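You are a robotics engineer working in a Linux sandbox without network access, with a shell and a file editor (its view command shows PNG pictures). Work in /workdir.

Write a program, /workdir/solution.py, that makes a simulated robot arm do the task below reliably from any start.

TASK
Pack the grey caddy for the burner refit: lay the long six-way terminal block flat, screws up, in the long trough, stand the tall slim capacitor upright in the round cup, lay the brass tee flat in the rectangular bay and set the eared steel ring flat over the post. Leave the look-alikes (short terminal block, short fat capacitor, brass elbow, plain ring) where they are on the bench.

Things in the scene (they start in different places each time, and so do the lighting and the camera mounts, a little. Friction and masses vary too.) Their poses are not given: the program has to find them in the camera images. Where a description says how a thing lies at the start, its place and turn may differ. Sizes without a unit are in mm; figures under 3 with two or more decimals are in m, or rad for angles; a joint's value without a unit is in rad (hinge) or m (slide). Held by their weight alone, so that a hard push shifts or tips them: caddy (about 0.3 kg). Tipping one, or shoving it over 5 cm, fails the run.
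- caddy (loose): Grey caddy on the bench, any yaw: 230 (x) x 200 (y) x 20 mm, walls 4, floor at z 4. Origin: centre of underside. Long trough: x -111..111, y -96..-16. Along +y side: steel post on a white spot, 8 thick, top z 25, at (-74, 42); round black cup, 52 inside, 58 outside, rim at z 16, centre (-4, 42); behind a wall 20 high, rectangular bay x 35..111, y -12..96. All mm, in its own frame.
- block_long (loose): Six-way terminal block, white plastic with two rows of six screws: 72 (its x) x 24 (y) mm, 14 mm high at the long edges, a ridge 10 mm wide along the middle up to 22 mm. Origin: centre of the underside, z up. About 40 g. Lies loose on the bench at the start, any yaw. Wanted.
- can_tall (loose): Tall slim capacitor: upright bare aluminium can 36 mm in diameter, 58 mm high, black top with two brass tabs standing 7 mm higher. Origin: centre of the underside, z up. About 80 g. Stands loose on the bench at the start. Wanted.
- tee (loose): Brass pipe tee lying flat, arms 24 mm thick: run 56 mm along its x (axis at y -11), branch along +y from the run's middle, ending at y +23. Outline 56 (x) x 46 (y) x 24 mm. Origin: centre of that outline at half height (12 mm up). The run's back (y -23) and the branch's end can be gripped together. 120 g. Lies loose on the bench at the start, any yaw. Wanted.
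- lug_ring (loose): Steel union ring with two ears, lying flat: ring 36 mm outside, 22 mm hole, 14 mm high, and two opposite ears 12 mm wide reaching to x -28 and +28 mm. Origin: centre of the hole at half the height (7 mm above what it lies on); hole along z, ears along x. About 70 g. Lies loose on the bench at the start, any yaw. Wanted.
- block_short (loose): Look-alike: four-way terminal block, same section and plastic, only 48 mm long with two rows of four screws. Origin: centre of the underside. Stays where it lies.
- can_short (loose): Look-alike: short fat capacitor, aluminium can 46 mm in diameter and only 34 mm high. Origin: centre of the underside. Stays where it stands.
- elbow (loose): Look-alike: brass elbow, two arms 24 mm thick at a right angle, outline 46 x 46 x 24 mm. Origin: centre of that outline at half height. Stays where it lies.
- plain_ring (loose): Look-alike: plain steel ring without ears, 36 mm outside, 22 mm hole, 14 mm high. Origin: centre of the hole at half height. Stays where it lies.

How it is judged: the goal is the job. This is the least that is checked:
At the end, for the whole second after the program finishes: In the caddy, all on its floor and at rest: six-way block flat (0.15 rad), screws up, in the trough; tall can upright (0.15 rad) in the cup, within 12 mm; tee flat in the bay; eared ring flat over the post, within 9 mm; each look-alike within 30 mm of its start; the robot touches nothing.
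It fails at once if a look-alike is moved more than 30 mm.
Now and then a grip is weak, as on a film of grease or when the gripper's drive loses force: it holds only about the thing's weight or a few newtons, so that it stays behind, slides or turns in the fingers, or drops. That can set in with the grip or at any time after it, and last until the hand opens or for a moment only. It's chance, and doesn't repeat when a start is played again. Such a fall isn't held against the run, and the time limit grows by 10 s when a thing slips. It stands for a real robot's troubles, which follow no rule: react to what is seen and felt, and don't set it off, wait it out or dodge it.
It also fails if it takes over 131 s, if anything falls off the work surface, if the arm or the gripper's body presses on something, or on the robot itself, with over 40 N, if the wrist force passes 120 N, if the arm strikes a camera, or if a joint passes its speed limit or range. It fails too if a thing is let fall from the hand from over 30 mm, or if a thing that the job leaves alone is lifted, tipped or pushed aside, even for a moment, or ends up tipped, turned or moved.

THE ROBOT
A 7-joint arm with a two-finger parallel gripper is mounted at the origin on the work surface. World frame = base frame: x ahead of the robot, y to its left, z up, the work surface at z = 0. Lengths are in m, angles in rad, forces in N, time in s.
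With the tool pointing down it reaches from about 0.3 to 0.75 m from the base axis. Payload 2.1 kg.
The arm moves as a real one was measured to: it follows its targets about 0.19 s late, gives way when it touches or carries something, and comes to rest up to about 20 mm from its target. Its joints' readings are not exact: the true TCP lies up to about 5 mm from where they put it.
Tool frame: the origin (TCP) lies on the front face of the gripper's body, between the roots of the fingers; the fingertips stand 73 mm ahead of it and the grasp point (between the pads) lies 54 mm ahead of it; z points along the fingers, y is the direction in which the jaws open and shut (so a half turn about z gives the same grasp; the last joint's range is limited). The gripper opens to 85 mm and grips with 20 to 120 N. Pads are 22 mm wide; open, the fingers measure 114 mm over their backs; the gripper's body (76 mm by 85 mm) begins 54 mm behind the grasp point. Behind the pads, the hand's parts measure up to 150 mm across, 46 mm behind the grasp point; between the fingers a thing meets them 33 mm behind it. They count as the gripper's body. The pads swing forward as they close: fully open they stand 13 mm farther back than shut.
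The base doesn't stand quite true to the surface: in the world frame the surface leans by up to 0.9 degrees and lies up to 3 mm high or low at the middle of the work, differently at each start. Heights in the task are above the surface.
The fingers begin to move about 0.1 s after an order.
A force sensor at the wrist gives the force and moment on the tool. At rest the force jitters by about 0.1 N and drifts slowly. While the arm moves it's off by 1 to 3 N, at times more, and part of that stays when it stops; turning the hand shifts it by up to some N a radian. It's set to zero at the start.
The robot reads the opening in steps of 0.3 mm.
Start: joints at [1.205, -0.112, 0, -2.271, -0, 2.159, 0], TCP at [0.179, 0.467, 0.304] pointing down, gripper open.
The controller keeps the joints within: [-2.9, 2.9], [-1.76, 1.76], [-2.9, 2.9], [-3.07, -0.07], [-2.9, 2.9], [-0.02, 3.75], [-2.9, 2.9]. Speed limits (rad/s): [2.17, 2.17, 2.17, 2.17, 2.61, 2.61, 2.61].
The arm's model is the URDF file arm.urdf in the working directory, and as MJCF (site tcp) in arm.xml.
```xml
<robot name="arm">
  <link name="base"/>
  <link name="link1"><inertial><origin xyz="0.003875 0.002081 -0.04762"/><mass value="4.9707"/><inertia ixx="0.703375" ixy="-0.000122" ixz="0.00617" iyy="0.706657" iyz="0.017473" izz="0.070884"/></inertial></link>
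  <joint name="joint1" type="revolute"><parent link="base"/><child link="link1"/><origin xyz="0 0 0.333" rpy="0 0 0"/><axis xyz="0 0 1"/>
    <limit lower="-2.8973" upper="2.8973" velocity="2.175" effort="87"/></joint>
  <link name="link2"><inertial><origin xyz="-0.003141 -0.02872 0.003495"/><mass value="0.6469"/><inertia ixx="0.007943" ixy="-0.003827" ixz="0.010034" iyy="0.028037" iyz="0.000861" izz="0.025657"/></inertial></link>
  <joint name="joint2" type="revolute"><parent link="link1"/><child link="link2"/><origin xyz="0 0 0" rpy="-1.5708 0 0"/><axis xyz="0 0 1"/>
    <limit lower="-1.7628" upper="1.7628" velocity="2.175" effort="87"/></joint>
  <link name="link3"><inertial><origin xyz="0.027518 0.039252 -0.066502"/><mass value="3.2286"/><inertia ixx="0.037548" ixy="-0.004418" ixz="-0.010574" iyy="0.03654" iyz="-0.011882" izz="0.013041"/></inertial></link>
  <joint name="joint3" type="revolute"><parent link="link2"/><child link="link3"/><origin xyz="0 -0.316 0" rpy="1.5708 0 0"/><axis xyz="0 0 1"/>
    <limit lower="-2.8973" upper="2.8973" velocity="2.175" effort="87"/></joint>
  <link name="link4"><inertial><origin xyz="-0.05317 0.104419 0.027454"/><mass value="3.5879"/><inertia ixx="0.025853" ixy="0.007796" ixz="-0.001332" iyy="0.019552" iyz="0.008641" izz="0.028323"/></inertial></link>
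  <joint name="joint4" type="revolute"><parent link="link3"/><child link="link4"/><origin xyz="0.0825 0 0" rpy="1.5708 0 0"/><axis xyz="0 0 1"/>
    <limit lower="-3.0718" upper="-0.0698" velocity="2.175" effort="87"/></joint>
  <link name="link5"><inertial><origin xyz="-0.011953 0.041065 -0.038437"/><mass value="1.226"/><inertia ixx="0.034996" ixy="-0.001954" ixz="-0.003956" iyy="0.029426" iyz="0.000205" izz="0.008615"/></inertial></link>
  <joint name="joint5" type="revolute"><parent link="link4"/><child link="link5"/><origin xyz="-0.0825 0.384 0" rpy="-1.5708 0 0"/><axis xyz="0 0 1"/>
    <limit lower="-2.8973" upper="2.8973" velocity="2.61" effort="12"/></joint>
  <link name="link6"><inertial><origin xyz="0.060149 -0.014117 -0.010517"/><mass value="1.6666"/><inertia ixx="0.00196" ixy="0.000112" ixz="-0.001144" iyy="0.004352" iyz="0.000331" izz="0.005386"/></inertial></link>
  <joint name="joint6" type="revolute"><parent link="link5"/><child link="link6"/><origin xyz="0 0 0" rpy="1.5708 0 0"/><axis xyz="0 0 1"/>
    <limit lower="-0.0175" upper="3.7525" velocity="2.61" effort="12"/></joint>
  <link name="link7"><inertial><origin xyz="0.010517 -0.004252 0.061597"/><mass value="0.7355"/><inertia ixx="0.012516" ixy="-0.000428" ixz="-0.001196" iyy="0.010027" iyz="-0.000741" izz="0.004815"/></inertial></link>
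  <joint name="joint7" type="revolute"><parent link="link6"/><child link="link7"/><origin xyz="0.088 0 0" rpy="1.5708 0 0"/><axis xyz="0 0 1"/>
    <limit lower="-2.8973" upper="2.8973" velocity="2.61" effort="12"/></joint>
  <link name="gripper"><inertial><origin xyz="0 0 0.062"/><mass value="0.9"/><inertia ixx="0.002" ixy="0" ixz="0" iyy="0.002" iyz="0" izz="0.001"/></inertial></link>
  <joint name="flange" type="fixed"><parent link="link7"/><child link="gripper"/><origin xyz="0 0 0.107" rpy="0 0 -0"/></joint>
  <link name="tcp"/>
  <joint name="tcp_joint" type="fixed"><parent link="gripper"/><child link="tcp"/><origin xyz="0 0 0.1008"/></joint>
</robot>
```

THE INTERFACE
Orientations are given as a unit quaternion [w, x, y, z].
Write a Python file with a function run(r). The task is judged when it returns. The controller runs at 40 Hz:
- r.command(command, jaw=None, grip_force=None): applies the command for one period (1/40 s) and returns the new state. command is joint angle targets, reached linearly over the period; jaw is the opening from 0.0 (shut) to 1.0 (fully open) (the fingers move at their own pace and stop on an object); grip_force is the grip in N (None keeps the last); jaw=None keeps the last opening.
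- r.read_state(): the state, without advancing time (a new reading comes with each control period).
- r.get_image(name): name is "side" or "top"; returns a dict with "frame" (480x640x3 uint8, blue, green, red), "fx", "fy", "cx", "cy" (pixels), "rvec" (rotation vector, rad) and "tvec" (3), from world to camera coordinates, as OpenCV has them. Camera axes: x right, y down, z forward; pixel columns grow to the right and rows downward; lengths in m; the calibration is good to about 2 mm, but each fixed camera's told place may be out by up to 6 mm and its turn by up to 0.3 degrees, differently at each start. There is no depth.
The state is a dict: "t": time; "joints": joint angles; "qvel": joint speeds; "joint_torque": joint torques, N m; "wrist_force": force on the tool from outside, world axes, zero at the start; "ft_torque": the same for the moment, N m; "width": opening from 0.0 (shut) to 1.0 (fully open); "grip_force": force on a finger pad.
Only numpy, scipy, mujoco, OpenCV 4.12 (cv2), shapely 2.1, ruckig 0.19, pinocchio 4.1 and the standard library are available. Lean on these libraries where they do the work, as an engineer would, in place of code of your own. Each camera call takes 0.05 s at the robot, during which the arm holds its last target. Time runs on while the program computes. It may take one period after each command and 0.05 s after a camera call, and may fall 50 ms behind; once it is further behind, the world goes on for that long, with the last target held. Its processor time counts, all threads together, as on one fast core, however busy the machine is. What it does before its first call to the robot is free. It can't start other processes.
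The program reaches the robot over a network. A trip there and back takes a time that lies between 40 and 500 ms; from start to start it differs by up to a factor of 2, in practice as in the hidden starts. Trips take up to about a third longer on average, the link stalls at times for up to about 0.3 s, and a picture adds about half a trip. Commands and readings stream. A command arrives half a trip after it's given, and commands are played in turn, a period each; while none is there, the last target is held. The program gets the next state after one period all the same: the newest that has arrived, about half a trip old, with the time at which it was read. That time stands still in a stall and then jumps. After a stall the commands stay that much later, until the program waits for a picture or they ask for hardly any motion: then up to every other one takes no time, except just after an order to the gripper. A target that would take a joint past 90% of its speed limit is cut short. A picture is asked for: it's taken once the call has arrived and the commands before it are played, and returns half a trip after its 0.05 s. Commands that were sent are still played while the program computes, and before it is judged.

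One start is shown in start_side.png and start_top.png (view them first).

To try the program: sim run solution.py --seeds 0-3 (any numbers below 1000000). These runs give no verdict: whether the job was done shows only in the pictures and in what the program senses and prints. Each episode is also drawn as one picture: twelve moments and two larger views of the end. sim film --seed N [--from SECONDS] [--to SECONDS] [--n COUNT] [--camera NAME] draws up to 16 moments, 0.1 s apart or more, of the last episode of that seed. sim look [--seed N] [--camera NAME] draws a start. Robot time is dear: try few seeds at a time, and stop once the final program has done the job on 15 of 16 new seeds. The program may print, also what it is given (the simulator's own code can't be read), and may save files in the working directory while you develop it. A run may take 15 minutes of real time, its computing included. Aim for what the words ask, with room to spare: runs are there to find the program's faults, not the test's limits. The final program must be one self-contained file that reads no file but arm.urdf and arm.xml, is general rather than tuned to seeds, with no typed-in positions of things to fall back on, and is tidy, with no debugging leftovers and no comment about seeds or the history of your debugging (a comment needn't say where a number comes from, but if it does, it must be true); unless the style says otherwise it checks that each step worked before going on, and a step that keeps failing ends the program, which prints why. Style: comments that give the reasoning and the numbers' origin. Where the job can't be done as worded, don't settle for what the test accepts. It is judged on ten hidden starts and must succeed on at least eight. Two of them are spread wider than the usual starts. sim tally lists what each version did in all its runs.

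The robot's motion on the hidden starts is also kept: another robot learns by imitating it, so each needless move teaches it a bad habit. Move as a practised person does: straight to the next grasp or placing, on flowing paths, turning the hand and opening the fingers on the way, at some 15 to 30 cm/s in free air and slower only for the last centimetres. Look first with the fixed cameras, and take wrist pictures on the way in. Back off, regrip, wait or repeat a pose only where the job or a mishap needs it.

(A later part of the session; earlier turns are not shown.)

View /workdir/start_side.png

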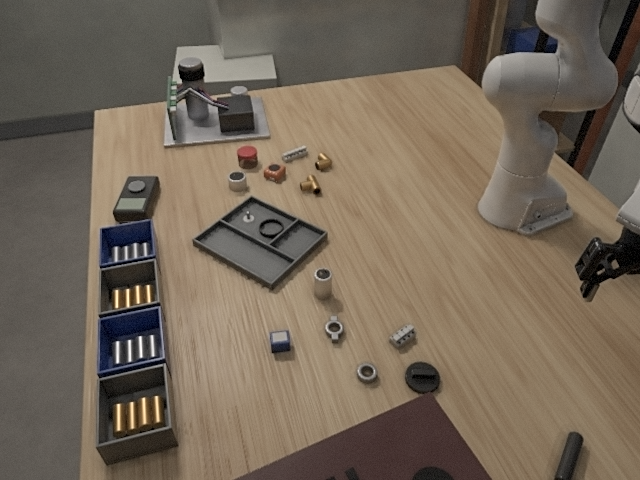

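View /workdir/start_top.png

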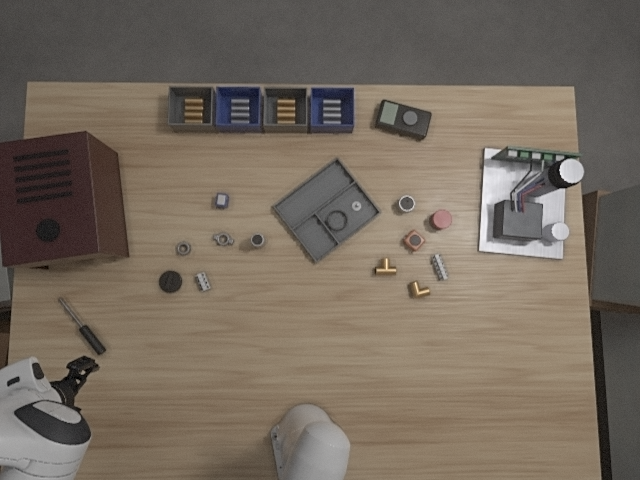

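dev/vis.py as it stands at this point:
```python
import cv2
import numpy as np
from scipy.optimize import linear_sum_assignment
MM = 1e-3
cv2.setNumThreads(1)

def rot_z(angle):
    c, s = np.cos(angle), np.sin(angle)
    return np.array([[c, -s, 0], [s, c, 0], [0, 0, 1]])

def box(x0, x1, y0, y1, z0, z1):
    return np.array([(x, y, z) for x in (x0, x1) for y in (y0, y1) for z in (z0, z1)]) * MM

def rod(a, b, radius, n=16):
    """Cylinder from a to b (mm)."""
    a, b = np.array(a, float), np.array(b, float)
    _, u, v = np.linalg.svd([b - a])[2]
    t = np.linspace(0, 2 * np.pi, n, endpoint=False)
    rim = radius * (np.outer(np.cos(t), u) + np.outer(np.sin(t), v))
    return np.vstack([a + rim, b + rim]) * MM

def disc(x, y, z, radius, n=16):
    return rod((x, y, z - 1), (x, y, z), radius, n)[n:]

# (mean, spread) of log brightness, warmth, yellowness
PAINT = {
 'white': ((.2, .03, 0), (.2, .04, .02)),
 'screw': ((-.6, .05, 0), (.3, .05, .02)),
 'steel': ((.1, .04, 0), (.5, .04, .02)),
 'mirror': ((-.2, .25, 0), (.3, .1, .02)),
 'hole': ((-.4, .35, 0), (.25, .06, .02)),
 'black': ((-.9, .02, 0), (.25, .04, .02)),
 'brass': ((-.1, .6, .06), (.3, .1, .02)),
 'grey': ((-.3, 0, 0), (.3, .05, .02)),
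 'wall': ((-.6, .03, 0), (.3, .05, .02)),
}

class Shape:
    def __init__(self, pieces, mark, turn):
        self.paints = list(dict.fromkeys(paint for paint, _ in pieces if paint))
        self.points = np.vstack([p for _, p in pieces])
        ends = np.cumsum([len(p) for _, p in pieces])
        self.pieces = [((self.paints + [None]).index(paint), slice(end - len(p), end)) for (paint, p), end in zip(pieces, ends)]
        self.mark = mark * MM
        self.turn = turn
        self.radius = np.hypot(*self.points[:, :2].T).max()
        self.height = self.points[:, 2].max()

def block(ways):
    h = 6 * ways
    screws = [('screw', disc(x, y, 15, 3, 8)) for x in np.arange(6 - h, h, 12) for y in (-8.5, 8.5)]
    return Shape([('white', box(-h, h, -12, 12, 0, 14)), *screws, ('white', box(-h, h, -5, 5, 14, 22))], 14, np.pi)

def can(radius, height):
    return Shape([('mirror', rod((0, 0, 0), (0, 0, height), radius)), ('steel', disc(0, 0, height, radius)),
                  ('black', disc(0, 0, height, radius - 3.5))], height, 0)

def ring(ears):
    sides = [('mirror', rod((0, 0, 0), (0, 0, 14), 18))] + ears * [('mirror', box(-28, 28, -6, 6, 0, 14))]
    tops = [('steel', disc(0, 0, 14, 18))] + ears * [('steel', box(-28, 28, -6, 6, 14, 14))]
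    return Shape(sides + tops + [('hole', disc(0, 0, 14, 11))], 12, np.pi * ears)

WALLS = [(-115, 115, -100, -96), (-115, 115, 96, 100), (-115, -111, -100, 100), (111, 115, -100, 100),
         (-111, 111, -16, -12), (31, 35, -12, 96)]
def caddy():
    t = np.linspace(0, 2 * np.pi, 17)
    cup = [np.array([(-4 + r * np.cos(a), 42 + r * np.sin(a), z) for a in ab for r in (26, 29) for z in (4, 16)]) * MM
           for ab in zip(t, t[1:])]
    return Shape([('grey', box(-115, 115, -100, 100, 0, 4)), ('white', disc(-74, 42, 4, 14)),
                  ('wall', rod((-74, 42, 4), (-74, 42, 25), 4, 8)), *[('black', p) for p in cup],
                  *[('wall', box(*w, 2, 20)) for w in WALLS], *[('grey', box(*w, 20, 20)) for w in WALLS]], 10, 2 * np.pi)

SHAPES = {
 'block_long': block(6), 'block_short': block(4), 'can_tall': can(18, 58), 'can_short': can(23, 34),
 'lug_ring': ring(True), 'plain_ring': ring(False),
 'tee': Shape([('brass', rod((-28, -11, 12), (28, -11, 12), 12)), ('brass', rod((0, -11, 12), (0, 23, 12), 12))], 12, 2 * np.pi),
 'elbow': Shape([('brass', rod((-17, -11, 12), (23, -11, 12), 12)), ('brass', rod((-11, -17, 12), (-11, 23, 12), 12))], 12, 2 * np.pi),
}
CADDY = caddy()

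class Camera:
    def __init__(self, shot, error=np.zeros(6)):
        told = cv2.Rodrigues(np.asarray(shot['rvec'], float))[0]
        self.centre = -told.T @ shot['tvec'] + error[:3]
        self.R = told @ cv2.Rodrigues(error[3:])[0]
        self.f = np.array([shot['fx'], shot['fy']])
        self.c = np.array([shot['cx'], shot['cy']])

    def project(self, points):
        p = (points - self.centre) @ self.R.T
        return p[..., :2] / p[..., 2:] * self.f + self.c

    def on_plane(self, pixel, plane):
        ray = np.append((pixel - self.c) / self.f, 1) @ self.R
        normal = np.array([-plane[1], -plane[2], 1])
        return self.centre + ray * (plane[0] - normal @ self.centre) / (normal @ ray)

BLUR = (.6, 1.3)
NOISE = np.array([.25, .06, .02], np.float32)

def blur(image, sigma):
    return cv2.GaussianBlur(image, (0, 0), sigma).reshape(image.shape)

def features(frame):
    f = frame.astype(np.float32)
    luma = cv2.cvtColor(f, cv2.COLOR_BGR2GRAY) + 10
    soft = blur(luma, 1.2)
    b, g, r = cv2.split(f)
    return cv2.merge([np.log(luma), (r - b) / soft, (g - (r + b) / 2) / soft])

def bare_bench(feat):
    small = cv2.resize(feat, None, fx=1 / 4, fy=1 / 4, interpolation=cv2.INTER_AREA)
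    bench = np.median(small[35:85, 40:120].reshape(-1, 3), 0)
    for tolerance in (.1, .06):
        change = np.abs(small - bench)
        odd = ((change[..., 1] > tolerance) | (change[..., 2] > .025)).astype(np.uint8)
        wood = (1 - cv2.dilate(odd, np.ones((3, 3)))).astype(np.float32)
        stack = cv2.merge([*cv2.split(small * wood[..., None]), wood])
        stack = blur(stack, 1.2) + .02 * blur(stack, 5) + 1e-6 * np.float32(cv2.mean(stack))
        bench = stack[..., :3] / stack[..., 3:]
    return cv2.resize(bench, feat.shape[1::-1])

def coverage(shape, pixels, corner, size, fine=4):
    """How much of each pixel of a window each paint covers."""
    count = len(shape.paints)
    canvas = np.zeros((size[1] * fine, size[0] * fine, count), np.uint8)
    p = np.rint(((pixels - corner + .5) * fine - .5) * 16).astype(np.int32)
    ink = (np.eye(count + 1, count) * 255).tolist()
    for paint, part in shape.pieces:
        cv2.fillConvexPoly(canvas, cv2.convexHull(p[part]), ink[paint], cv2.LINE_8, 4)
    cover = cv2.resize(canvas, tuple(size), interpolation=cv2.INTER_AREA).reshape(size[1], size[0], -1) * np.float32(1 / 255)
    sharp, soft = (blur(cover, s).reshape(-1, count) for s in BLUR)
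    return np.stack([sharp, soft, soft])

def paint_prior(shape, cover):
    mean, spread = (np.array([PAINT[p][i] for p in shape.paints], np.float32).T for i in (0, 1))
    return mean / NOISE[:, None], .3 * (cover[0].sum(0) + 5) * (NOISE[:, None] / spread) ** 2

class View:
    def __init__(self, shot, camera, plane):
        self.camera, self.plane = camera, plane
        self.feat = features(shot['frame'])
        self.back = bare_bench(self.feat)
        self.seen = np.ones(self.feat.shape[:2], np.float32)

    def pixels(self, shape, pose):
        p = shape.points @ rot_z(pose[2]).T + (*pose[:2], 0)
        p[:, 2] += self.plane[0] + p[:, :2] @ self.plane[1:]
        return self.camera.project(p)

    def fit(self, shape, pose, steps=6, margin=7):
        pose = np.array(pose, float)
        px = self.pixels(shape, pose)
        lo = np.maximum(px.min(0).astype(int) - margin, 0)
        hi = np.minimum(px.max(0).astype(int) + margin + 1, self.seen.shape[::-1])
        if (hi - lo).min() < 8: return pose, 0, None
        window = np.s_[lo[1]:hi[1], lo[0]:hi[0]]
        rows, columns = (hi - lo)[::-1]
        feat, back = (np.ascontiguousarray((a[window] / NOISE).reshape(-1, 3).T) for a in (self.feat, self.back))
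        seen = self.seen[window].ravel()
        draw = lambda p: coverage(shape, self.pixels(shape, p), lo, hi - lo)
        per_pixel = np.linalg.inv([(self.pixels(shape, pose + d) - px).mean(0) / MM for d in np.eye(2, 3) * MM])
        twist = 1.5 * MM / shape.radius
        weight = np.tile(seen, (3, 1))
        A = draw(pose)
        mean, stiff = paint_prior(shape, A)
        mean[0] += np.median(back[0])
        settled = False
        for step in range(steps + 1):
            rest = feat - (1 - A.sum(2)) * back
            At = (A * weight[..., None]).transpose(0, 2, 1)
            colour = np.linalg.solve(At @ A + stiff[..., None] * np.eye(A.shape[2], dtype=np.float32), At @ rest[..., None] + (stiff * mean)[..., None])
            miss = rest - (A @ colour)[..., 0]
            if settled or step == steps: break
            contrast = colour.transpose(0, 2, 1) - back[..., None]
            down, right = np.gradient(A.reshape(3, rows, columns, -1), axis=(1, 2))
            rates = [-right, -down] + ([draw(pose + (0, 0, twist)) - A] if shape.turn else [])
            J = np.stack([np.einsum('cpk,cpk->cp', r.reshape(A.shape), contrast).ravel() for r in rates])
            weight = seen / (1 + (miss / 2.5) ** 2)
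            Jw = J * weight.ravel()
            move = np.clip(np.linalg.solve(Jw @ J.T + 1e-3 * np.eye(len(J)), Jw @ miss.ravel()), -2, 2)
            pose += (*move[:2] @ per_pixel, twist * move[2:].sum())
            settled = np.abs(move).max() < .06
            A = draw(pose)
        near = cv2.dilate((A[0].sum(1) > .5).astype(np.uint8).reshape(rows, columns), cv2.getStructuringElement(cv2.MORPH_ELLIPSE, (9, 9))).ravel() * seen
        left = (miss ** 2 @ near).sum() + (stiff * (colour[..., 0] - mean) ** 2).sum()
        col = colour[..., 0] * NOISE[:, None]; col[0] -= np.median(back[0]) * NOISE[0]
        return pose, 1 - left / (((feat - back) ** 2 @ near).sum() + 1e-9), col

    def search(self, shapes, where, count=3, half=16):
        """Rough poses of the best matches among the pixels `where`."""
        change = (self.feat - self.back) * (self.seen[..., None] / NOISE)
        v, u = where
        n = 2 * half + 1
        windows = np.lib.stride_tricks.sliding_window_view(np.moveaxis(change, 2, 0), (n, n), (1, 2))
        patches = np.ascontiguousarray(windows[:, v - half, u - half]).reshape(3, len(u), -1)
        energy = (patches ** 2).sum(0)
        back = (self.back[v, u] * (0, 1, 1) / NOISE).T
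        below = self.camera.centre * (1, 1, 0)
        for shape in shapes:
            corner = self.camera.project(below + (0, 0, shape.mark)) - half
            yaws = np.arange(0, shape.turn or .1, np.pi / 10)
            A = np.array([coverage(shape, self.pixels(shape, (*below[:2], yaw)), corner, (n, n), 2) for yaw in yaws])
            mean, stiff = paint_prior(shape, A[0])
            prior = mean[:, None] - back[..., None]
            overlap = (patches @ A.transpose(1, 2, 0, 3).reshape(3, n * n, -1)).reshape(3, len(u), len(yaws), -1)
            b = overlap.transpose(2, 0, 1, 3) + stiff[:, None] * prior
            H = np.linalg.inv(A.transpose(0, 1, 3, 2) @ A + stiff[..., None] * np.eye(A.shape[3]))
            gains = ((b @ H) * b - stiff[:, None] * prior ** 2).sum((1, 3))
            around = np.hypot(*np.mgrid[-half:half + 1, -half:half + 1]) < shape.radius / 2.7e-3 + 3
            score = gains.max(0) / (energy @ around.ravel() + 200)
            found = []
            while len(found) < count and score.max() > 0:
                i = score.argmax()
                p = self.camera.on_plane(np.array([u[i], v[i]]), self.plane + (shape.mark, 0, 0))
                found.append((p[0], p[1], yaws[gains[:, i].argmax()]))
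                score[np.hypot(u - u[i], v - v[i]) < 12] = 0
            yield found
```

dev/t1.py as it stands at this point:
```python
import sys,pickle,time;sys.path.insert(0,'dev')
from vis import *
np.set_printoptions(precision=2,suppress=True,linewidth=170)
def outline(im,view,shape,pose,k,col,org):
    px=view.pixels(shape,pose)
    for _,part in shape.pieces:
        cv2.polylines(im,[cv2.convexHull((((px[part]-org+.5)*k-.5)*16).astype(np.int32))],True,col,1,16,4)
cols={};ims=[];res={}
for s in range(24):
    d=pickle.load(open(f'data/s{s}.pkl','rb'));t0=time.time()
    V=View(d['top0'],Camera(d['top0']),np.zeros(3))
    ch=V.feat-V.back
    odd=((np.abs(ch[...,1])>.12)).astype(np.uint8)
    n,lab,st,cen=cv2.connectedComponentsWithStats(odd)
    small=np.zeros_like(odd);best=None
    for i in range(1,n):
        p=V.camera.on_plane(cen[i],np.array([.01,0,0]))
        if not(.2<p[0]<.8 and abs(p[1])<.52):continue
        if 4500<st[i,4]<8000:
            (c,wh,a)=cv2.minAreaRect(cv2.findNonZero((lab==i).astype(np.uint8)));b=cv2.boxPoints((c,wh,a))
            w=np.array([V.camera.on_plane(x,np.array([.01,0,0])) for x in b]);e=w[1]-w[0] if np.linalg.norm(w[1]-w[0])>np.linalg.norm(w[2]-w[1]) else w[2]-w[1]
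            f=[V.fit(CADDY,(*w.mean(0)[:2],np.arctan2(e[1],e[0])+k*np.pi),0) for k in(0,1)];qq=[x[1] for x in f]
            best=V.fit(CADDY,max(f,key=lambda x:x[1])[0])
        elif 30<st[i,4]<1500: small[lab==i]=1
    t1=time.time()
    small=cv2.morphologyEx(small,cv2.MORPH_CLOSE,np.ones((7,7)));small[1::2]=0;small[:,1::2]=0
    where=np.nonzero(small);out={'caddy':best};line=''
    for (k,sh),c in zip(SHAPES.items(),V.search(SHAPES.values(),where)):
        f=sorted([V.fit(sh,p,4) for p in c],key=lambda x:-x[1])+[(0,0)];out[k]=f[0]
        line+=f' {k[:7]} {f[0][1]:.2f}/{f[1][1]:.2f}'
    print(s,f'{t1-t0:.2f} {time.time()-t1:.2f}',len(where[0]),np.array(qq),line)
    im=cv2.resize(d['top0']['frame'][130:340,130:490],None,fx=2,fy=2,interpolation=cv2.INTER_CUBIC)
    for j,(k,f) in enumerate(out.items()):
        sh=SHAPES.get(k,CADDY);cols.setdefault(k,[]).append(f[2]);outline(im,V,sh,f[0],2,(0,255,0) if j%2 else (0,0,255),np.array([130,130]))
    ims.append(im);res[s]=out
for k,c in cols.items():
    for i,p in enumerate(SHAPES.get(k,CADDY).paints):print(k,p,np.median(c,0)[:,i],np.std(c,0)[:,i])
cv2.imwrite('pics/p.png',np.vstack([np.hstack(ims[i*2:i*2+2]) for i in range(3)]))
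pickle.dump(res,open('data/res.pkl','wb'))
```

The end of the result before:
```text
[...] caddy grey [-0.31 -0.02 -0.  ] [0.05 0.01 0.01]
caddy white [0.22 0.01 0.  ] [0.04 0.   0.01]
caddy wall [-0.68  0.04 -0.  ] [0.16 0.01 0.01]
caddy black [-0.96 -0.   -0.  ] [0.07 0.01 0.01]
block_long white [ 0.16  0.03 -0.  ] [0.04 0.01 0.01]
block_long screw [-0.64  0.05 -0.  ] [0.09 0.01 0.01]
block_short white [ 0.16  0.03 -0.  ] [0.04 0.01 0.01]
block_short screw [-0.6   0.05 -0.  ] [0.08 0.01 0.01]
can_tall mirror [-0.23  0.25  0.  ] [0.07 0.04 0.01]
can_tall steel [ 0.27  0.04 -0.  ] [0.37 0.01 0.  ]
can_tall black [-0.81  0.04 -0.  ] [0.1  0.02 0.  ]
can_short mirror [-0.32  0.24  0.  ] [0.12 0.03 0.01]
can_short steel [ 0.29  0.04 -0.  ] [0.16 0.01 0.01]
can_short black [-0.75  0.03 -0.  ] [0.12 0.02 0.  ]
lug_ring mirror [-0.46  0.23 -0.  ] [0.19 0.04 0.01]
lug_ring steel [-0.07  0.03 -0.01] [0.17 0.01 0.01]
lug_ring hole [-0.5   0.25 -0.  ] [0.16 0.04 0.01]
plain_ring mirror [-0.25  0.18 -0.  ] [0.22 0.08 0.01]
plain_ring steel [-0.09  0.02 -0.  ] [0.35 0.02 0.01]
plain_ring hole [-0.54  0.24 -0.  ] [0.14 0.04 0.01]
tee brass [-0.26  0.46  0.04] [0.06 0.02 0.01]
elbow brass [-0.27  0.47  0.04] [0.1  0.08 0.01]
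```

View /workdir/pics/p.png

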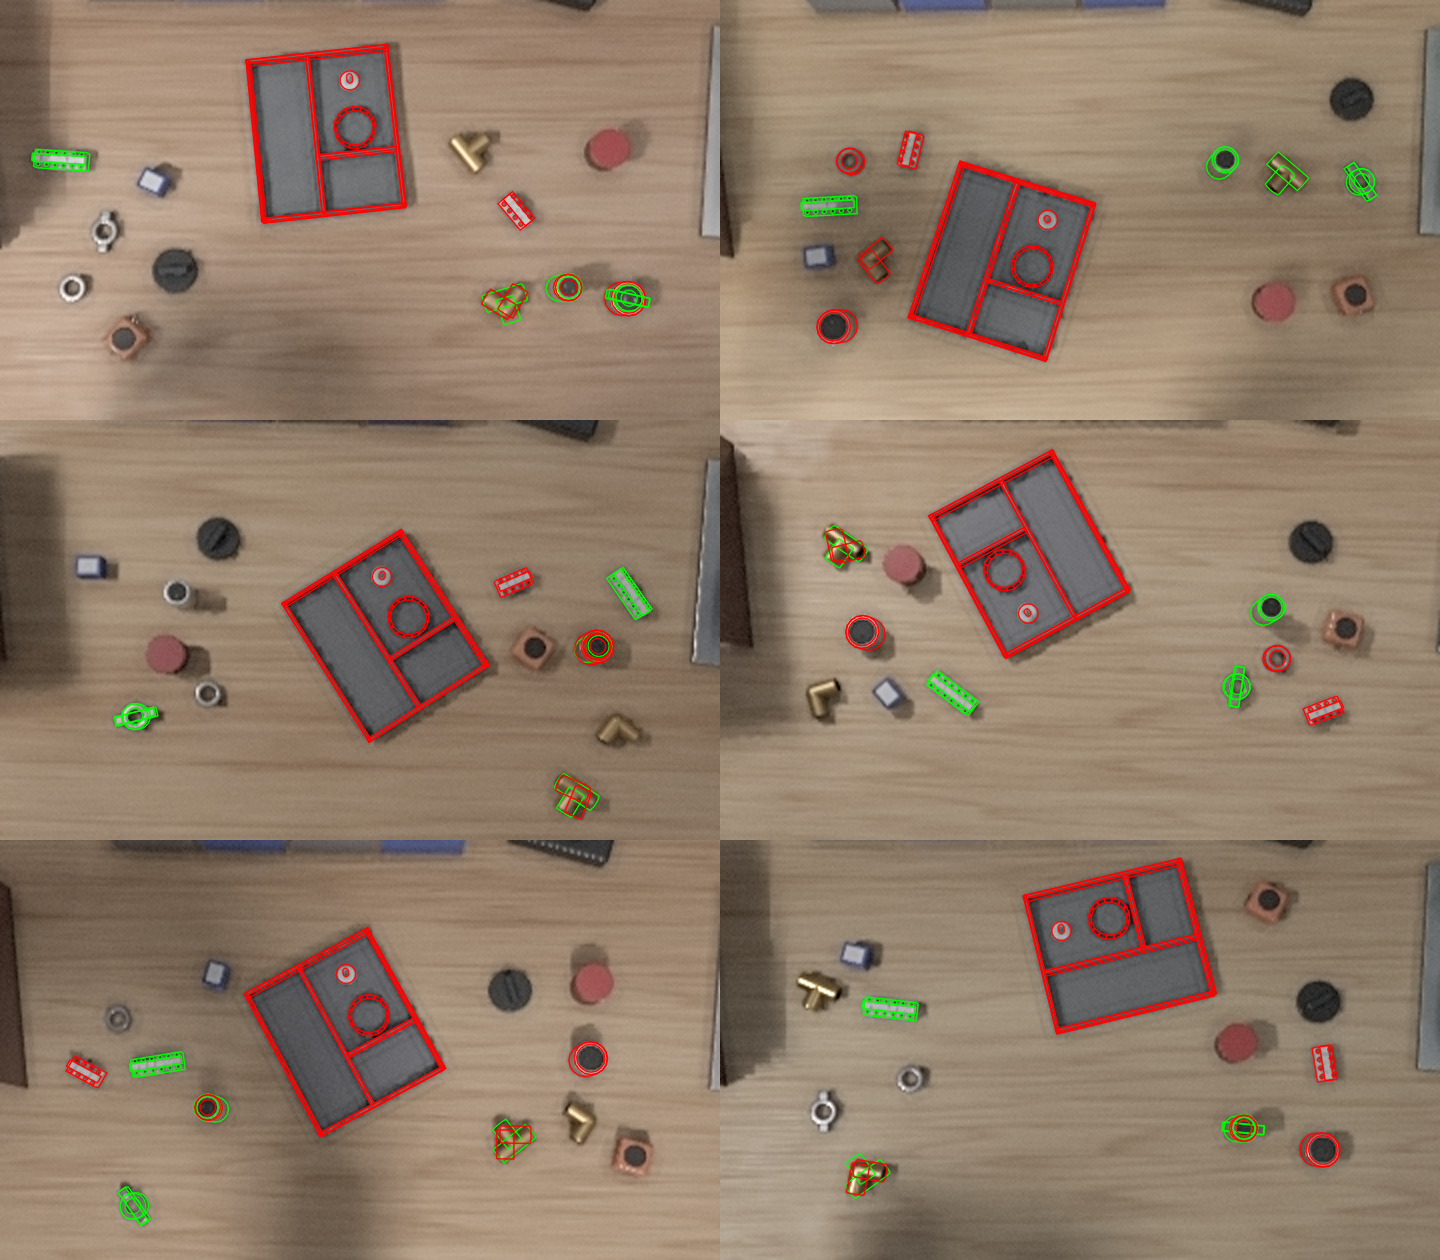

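```bash
cd /workdir; cat > dev/a4.py <<'E'
import sys,pickle,time;sys.path.insert(0,'dev')
from vis import *
rows=[]
for s,pts in[(0,[(366,206),(382,280),(182,245),(414,273)]),(5,[(181,205),(204,298),(182,266),(392,274)]),(12,[(417,211),(402,260),(215,261),(191,225)]),(17,[(448,262),(186,186),(408,299),(200,269)])]:
    d=pickle.load(open(f'data/s{s}.pkl','rb'));V=View(d['top0'],Camera(d['top0']),np.zeros(3));ch=V.feat-V.back
    for p in(pts[:2],pts[2:]):
      r=[]
      for u,v in p:
        w=np.s_[v-18:v+18,u-18:u+18]
        r+=[d['top0']['frame'][w]]+[cv2.cvtColor(np.clip(128+ch[w][...,k]*g,0,255).astype(np.uint8),8) for k,g in enumerate((120,380,1500))]
      rows.append(np.hstack(r))
cv2.imwrite('pics/p.png',cv2.resize(np.vstack(rows),None,fx=5,fy=5,interpolation=cv2.INTER_NEAREST))
E
python dev/a4.py
```

View /workdir/pics/p.png

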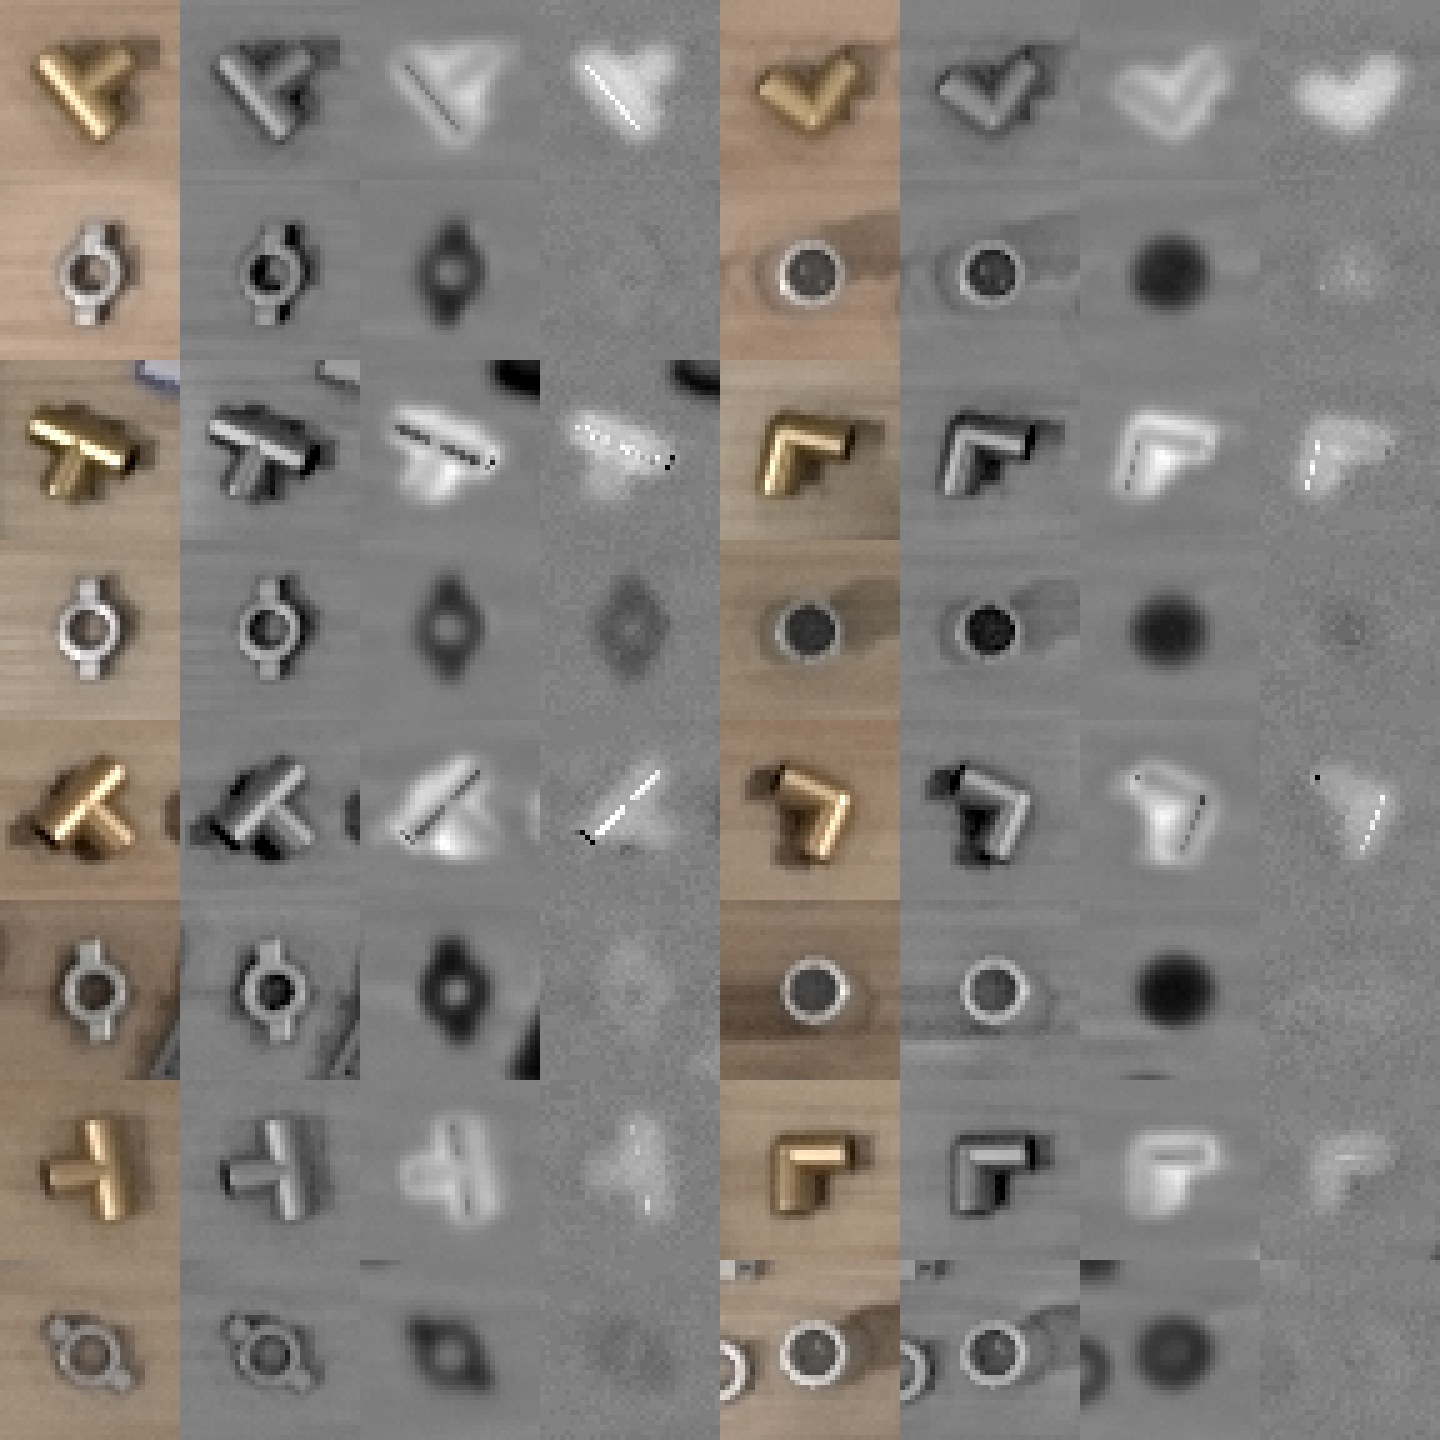

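```bash
cd /workdir; python - <<'E'
s=open('dev/vis.py').read()
s=s.replace("BLUR = (.6, 1.3)","BLUR = (.5, 1.9)").replace("blur(luma, 1.2)","blur(luma, BLUR[1])")
s=s.replace("np.array([.25, .06, .02]","np.array([.2, .06, .025]")
a=s.index(" 'tee': Shape");b=s.index("}\nCADDY")
s=s[:a]+""" 'tee': pipes(((-28, -11), (28, -11)), ((0, -11), (0, 23))),
 'elbow': pipes(((-19, -11), (23, -11)), ((-11, -19), (-11, 23))),
"""+s[b:]
s=s.replace("WALLS =","""def pipes(*arms):
    return Shape([(paint, rod((*a, z), (*b, z), radius)) for paint, z, radius in (('flank', 12, 12), ('brass', 14, 6.5)) for a, b in arms], 12, 2 * np.pi)

WALLS =""")
s=s.replace(" 'brass': ((-.1, .6, .06), (.3, .1, .02)),"," 'brass': ((.15, .5, .05), (.3, .08, .02)),\n 'flank': ((-.4, .5, .05), (.3, .08, .02)),")
s=s.replace("""            if settled or step == steps: break
""","""            bare = np.clip(1 - 3 * A[0].sum(1), 0, 1)
            shade = 1 - .9 * bare * (miss[0] < 0)
            weight = seen / (1 + (miss / 2.5) ** 2)
            weight[0] *= shade
            if settled or step == steps: break
""").replace("            weight = seen / (1 + (miss / 2.5) ** 2)\n            Jw","            Jw")
s=s.replace("left = (miss ** 2 @ near).sum()","left = (miss ** 2 * weight @ near).sum()").replace("((feat - back) ** 2 @ near)","((feat - back) ** 2 * weight @ near)")
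s=s.replace("change = (self.feat - self.back) * (self.seen[..., None] / NOISE)","change = (self.feat - self.back) * (self.seen[..., None] / NOISE)")
open('dev/vis.py','w').write(s)
s=open('dev/t1.py').read()
a=s.index("    for (k,sh),c in zip");b=s.index("    print(s,f")
s=s[:a]+"""    spots=[];tab={}
    for (k,sh),c in zip(SHAPES.items(),V.search(SHAPES.values(),where,4)):
        for p in c:
            f=V.fit(sh,p,4);j=next((j for j,x in enumerate(spots) if np.linalg.norm(x-f[0][:2])<.035),len(spots))
            if j==len(spots):spots.append(f[0][:2])
            if f[1]>tab.get((k,j),(0,0))[1]:tab[k,j]=f
    T=np.array([[tab.get((k,j),(0,0))[1] for j in range(len(spots))] for k in SHAPES]);C=np.log(1.001-T)
    r,c=linear_sum_assignment(C);base=C[r,c].sum()
    for i,k in enumerate(SHAPES):
        out[k]=tab[k,c[i]];C2=C.copy();C2[i,c[i]]=9;m=C2[linear_sum_assignment(C2)].sum()-base
        line+=f' {k[:7]} {T[i,c[i]]:.2f}/{m:.2f}'
"""+s[b:]
s=s.replace("outline(im,V,sh,f[0],2,(0,255,0) if j%2 else (0,0,255),np.array([130,130]))","outline(im,V,sh,f[0],2,(0,255,0) if k in('tee','lug_ring','can_tall','block_long') else (0,0,255),np.array([130,130])) if j else 0")
s=s.replace("cv2.imwrite('pics/p.png',np.vstack([np.hstack(ims[i*2:i*2+2]) for i in range(3)]))","for g in range(3):cv2.imwrite(f'pics/p{g}.png',np.vstack([np.hstack(ims[g*8+i*2:g*8+i*2+2]) for i in range(4)]))")
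open('dev/t1.py','w').write(s)
E
export OPENBLAS_NUM_THREADS=1; python dev/t1.py
```

View /workdir/pics/p1.png

```text
0 0.19 0.60 623 [0.98 0.97]  block_l 0.92/1.37 block_s 0.94/1.61 can_tal 0.92/0.43 can_sho 0.91/0.56 lug_rin 0.78/0.56 plain_r 0.55/0.43 tee 0.83/0.64 elbow 0.88/0.98
1 0.17 0.57 628 [0.97 0.98]  block_l 0.89/1.34 block_s 0.90/0.96 can_tal 0.94/0.81 can_sho 0.97/0.66 lug_rin 0.89/1.14 plain_r 0.88/0.78 tee 0.80/0.64 elbow 0.79/0.61
2 0.14 0.57 645 [0.97 0.97]  block_l 0.95/2.08 block_s 0.93/1.48 can_tal 0.92/0.22 can_sho 0.97/0.31 lug_rin 0.86/0.94 plain_r 0.75/0.22 tee 0.82/0.83 elbow 0.81/0.83
3 0.17 0.53 585 [0.97 0.97]  block_l 0.94/1.84 block_s 0.91/1.14 can_tal 0.95/0.83 can_sho 0.94/0.10 lug_rin 0.87/0.73 plain_r 0.83/0.23 tee 0.81/0.62 elbow 0.72/0.50
4 0.14 0.47 622 [0.98 0.97]  block_l 0.94/1.70 block_s 0.93/1.34 can_tal 0.94/0.64 can_sho 0.95/0.29 lug_rin 0.86/0.68 plain_r 0.84/0.40 tee 0.87/0.90 elbow 0.83/0.75
5 0.10 0.46 637 [0.97 0.97]  block_l 0.94/1.99 block_s 0.93/1.99 can_tal 0.95/0.75 can_sho 0.94/0.01 lug_rin 0.59/0.25 plain_r 0.77/0.01 tee 0.77/0.21 elbow 0.82/0.43
6 0.17 0.45 532 [0.98 0.97]  block_l 0.94/1.90 block_s 0.95/1.75 can_tal 0.91/0.06 can_sho 0.89/0.14 lug_rin 0.86/0.63 plain_r 0.83/0.06 tee 0.80/0.21 elbow 0.67/0.21
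7 0.13 0.54 642 [0.97 0.97]  block_l 0.95/1.88 block_s 0.95/1.75 can_tal 0.94/0.66 can_sho 0.96/0.50 lug_rin 0.88/1.04 plain_r 0.86/0.70 tee 0.77/0.17 elbow 0.67/0.17
8 0.13 0.49 640 [0.97 0.97]  block_l 0.90/1.45 block_s 0.95/1.72 can_tal 0.93/0.20 can_sho 0.93/0.20 lug_rin 0.86/0.80 plain_r 0.85/0.20 tee 0.82/0.57 elbow 0.84/0.72
9 0.12 0.45 575 [0.98 0.98]  block_l 0.95/1.87 block_s 0.96/1.32 can_tal 0.95/0.58 can_sho 0.95/0.39 lug_rin 0.64/0.39 plain_r 0.86/1.20 tee 0.57/0.17 elbow 0.76/0.17
10 0.14 0.42 612 [0.98 0.97]  block_l 0.96/2.11 block_s 0.95/1.55 can_tal 0.92/0.93 can_sho 0.94/0.79 lug_rin 0.89/1.27 plain_r 0.90/1.22 tee 0.84/0.88 elbow 0.86/0.88
11 0.11 0.41 583 [0.98 0.98]  block_l 0.95/1.84 block_s 0.92/1.70 can_tal 0.92/0.02 can_sho 0.96/0.02 lug_rin 0.90/0.84 plain_r 0.84/0.02 tee 0.88/1.01 elbow 0.81/0.58
12 0.10 0.43 592 [0.97 0.97]  block_l 0.94/1.75 block_s 0.91/1.25 can_tal 0.91/0.16 can_sho 0.94/0.19 lug_rin 0.86/0.76 plain_r 0.71/0.16 tee 0.68/0.60 elbow 0.63/0.60
13 0.11 0.59 605 [0.98 0.97]  block_l 0.96/1.55 block_s 0.95/1.30 can_tal 0.92/0.41 can_sho 0.79/0.69 lug_rin 0.65/0.75 plain_r 0.68/0.41 tee 0.82/0.38 elbow 0.66/0.38
14 0.18 0.57 696 [0.97 0.97]  block_l 0.91/1.70 block_s 0.94/1.62 can_tal 0.96/1.16 can_sho 0.92/0.18 lug_rin 0.84/0.50 plain_r 0.79/0.17 tee 0.89/0.96 elbow 0.82/0.51
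15 0.16 0.50 495 [0.98 0.97]  block_l 0.94/1.96 block_s 0.96/1.92 can_tal 0.84/0.07 can_sho 0.89/0.39 lug_rin 0.88/1.10 plain_r 0.85/0.07 tee 0.77/0.72 elbow 0.76/0.72
16 0.24 0.46 632 [0.98 0.97]  block_l 0.90/1.51 block_s 0.95/1.59 can_tal 0.95/0.52 can_sho 0.92/0.41 lug_rin 0.82/0.41 plain_r 0.84/0.68 tee 0.85/0.91 elbow 0.78/0.62
17 0.11 0.44 577 [0.98 0.98]  block_l 0.93/1.73 block_s 0.90/0.93 can_tal 0.85/0.14 can_sho 0.93/0.18 lug_rin 0.86/0.93 plain_r 0.80/0.14 tee 0.76/0.64 elbow 0.72/0.51
18 0.13 0.45 652 [0.96 0.96]  block_l 0.93/1.92 block_s 0.95/1.48 can_tal 0.94/0.76 can_sho 0.91/0.32 lug_rin 0.76/0.32 plain_r 0.82/0.91 tee 0.81/0.64 elbow 0.82/0.68
19 0.18 0.60 603 [0.98 0.97]  block_l 0.91/1.67 block_s 0.93/1.67 can_tal 0.88/0.17 can_sho 0.91/0.39 lug_rin 0.84/1.18 plain_r 0.86/0.17 tee 0.84/0.64 elbow 0.84/0.64
20 0.12 0.62 623 [0.97 0.98]  block_l 0.94/1.94 block_s 0.96/1.86 can_tal 0.95/0.54 can_sho 0.96/0.19 lug_rin 0.89/1.59 plain_r 0.75/0.19 tee 0.73/0.07 elbow 0.66/0.07
21 0.16 0.49 572 [0.97 0.96]  block_l 0.93/1.81 block_s 0.94/1.44 can_tal 0.94/1.02 can_sho 0.87/0.01 lug_rin 0.89/1.69 plain_r 0.85/0.48 tee 0.79/0.82 elbow 0.88/0.89
22 0.12 0.53 685 [0.96 0.96]  block_l 0.88/1.57 block_s 0.93/1.57 can_tal 0.90/0.32 can_sho 0.95/0.47 lug_rin 0.86/1.02 plain_r 0.84/0.67 tee 0.88/0.80 elbow 0.84/0.56
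23 0.14 0.48 697 [0.98 0.97]  block_l 0.96/2.27 block_s 0.96/1.87 can_tal 0.92/0.53 can_sho 0.94/0.22 lug_rin 0.87/0.85 plain_r 0.85/0.62 tee 0.76/0.76 elbow 0.78/0.76
caddy grey [-0.31 -0.02 -0.  ] [0.05 0.01 0.01]
caddy white [0.21 0.01 0.  ] [0.04 0.01 0.01]
caddy wall [-0.66  0.02 -0.  ] [0.18 0.01 0.  ]
caddy black [-0.93  0.   -0.  ] [0.07 0.01 0.  ]
block_long white [ 0.14  0.02 -0.  ] [0.05 0.01 0.01]
block_long screw [-0.58  0.04 -0.  ] [0.09 0.01 0.01]
block_short white [ 0.15  0.02 -0.  ] [0.05 0.01 0.01]
block_short screw [-0.53  0.04 -0.  ] [0.09 0.01 0.01]
can_tall mirror [-0.23  0.25  0.  ] [0.09 0.03 0.01]
can_tall steel [ 0.27  0.04 -0.  ] [0.13 0.01 0.  ]
can_tall black [-0.79  0.02 -0.  ] [0.14 0.01 0.  ]
can_short mirror [-0.42  0.22 -0.  ] [0.22 0.08 0.  ]
can_short steel [ 0.14  0.03 -0.  ] [0.52 0.02 0.  ]
can_short black [-0.78  0.02 -0.  ] [0.14 0.02 0.  ]
lug_ring mirror [-0.51  0.19 -0.  ] [0.21 0.08 0.01]
lug_ring steel [-0.07  0.01 -0.01] [0.23 0.02 0.01]
lug_ring hole [-0.48  0.26 -0.01] [0.23 0.05 0.01]
plain_ring mirror [-0.47  0.16 -0.  ] [0.32 0.15 0.01]
plain_ring steel [-0.21  0.01 -0.  ] [0.35 0.03 0.01]
plain_ring hole [-0.49  0.25 -0.  ] [0.19 0.05 0.01]
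tee flank [-0.56  0.48  0.04] [0.09 0.04 0.01]
tee brass [0.03 0.44 0.04] [0.09 0.03 0.01]
elbow flank [-0.54  0.48  0.04] [0.09 0.09 0.01]
elbow brass [-0.02  0.44  0.04] [0.12 0.08 0.01]
```

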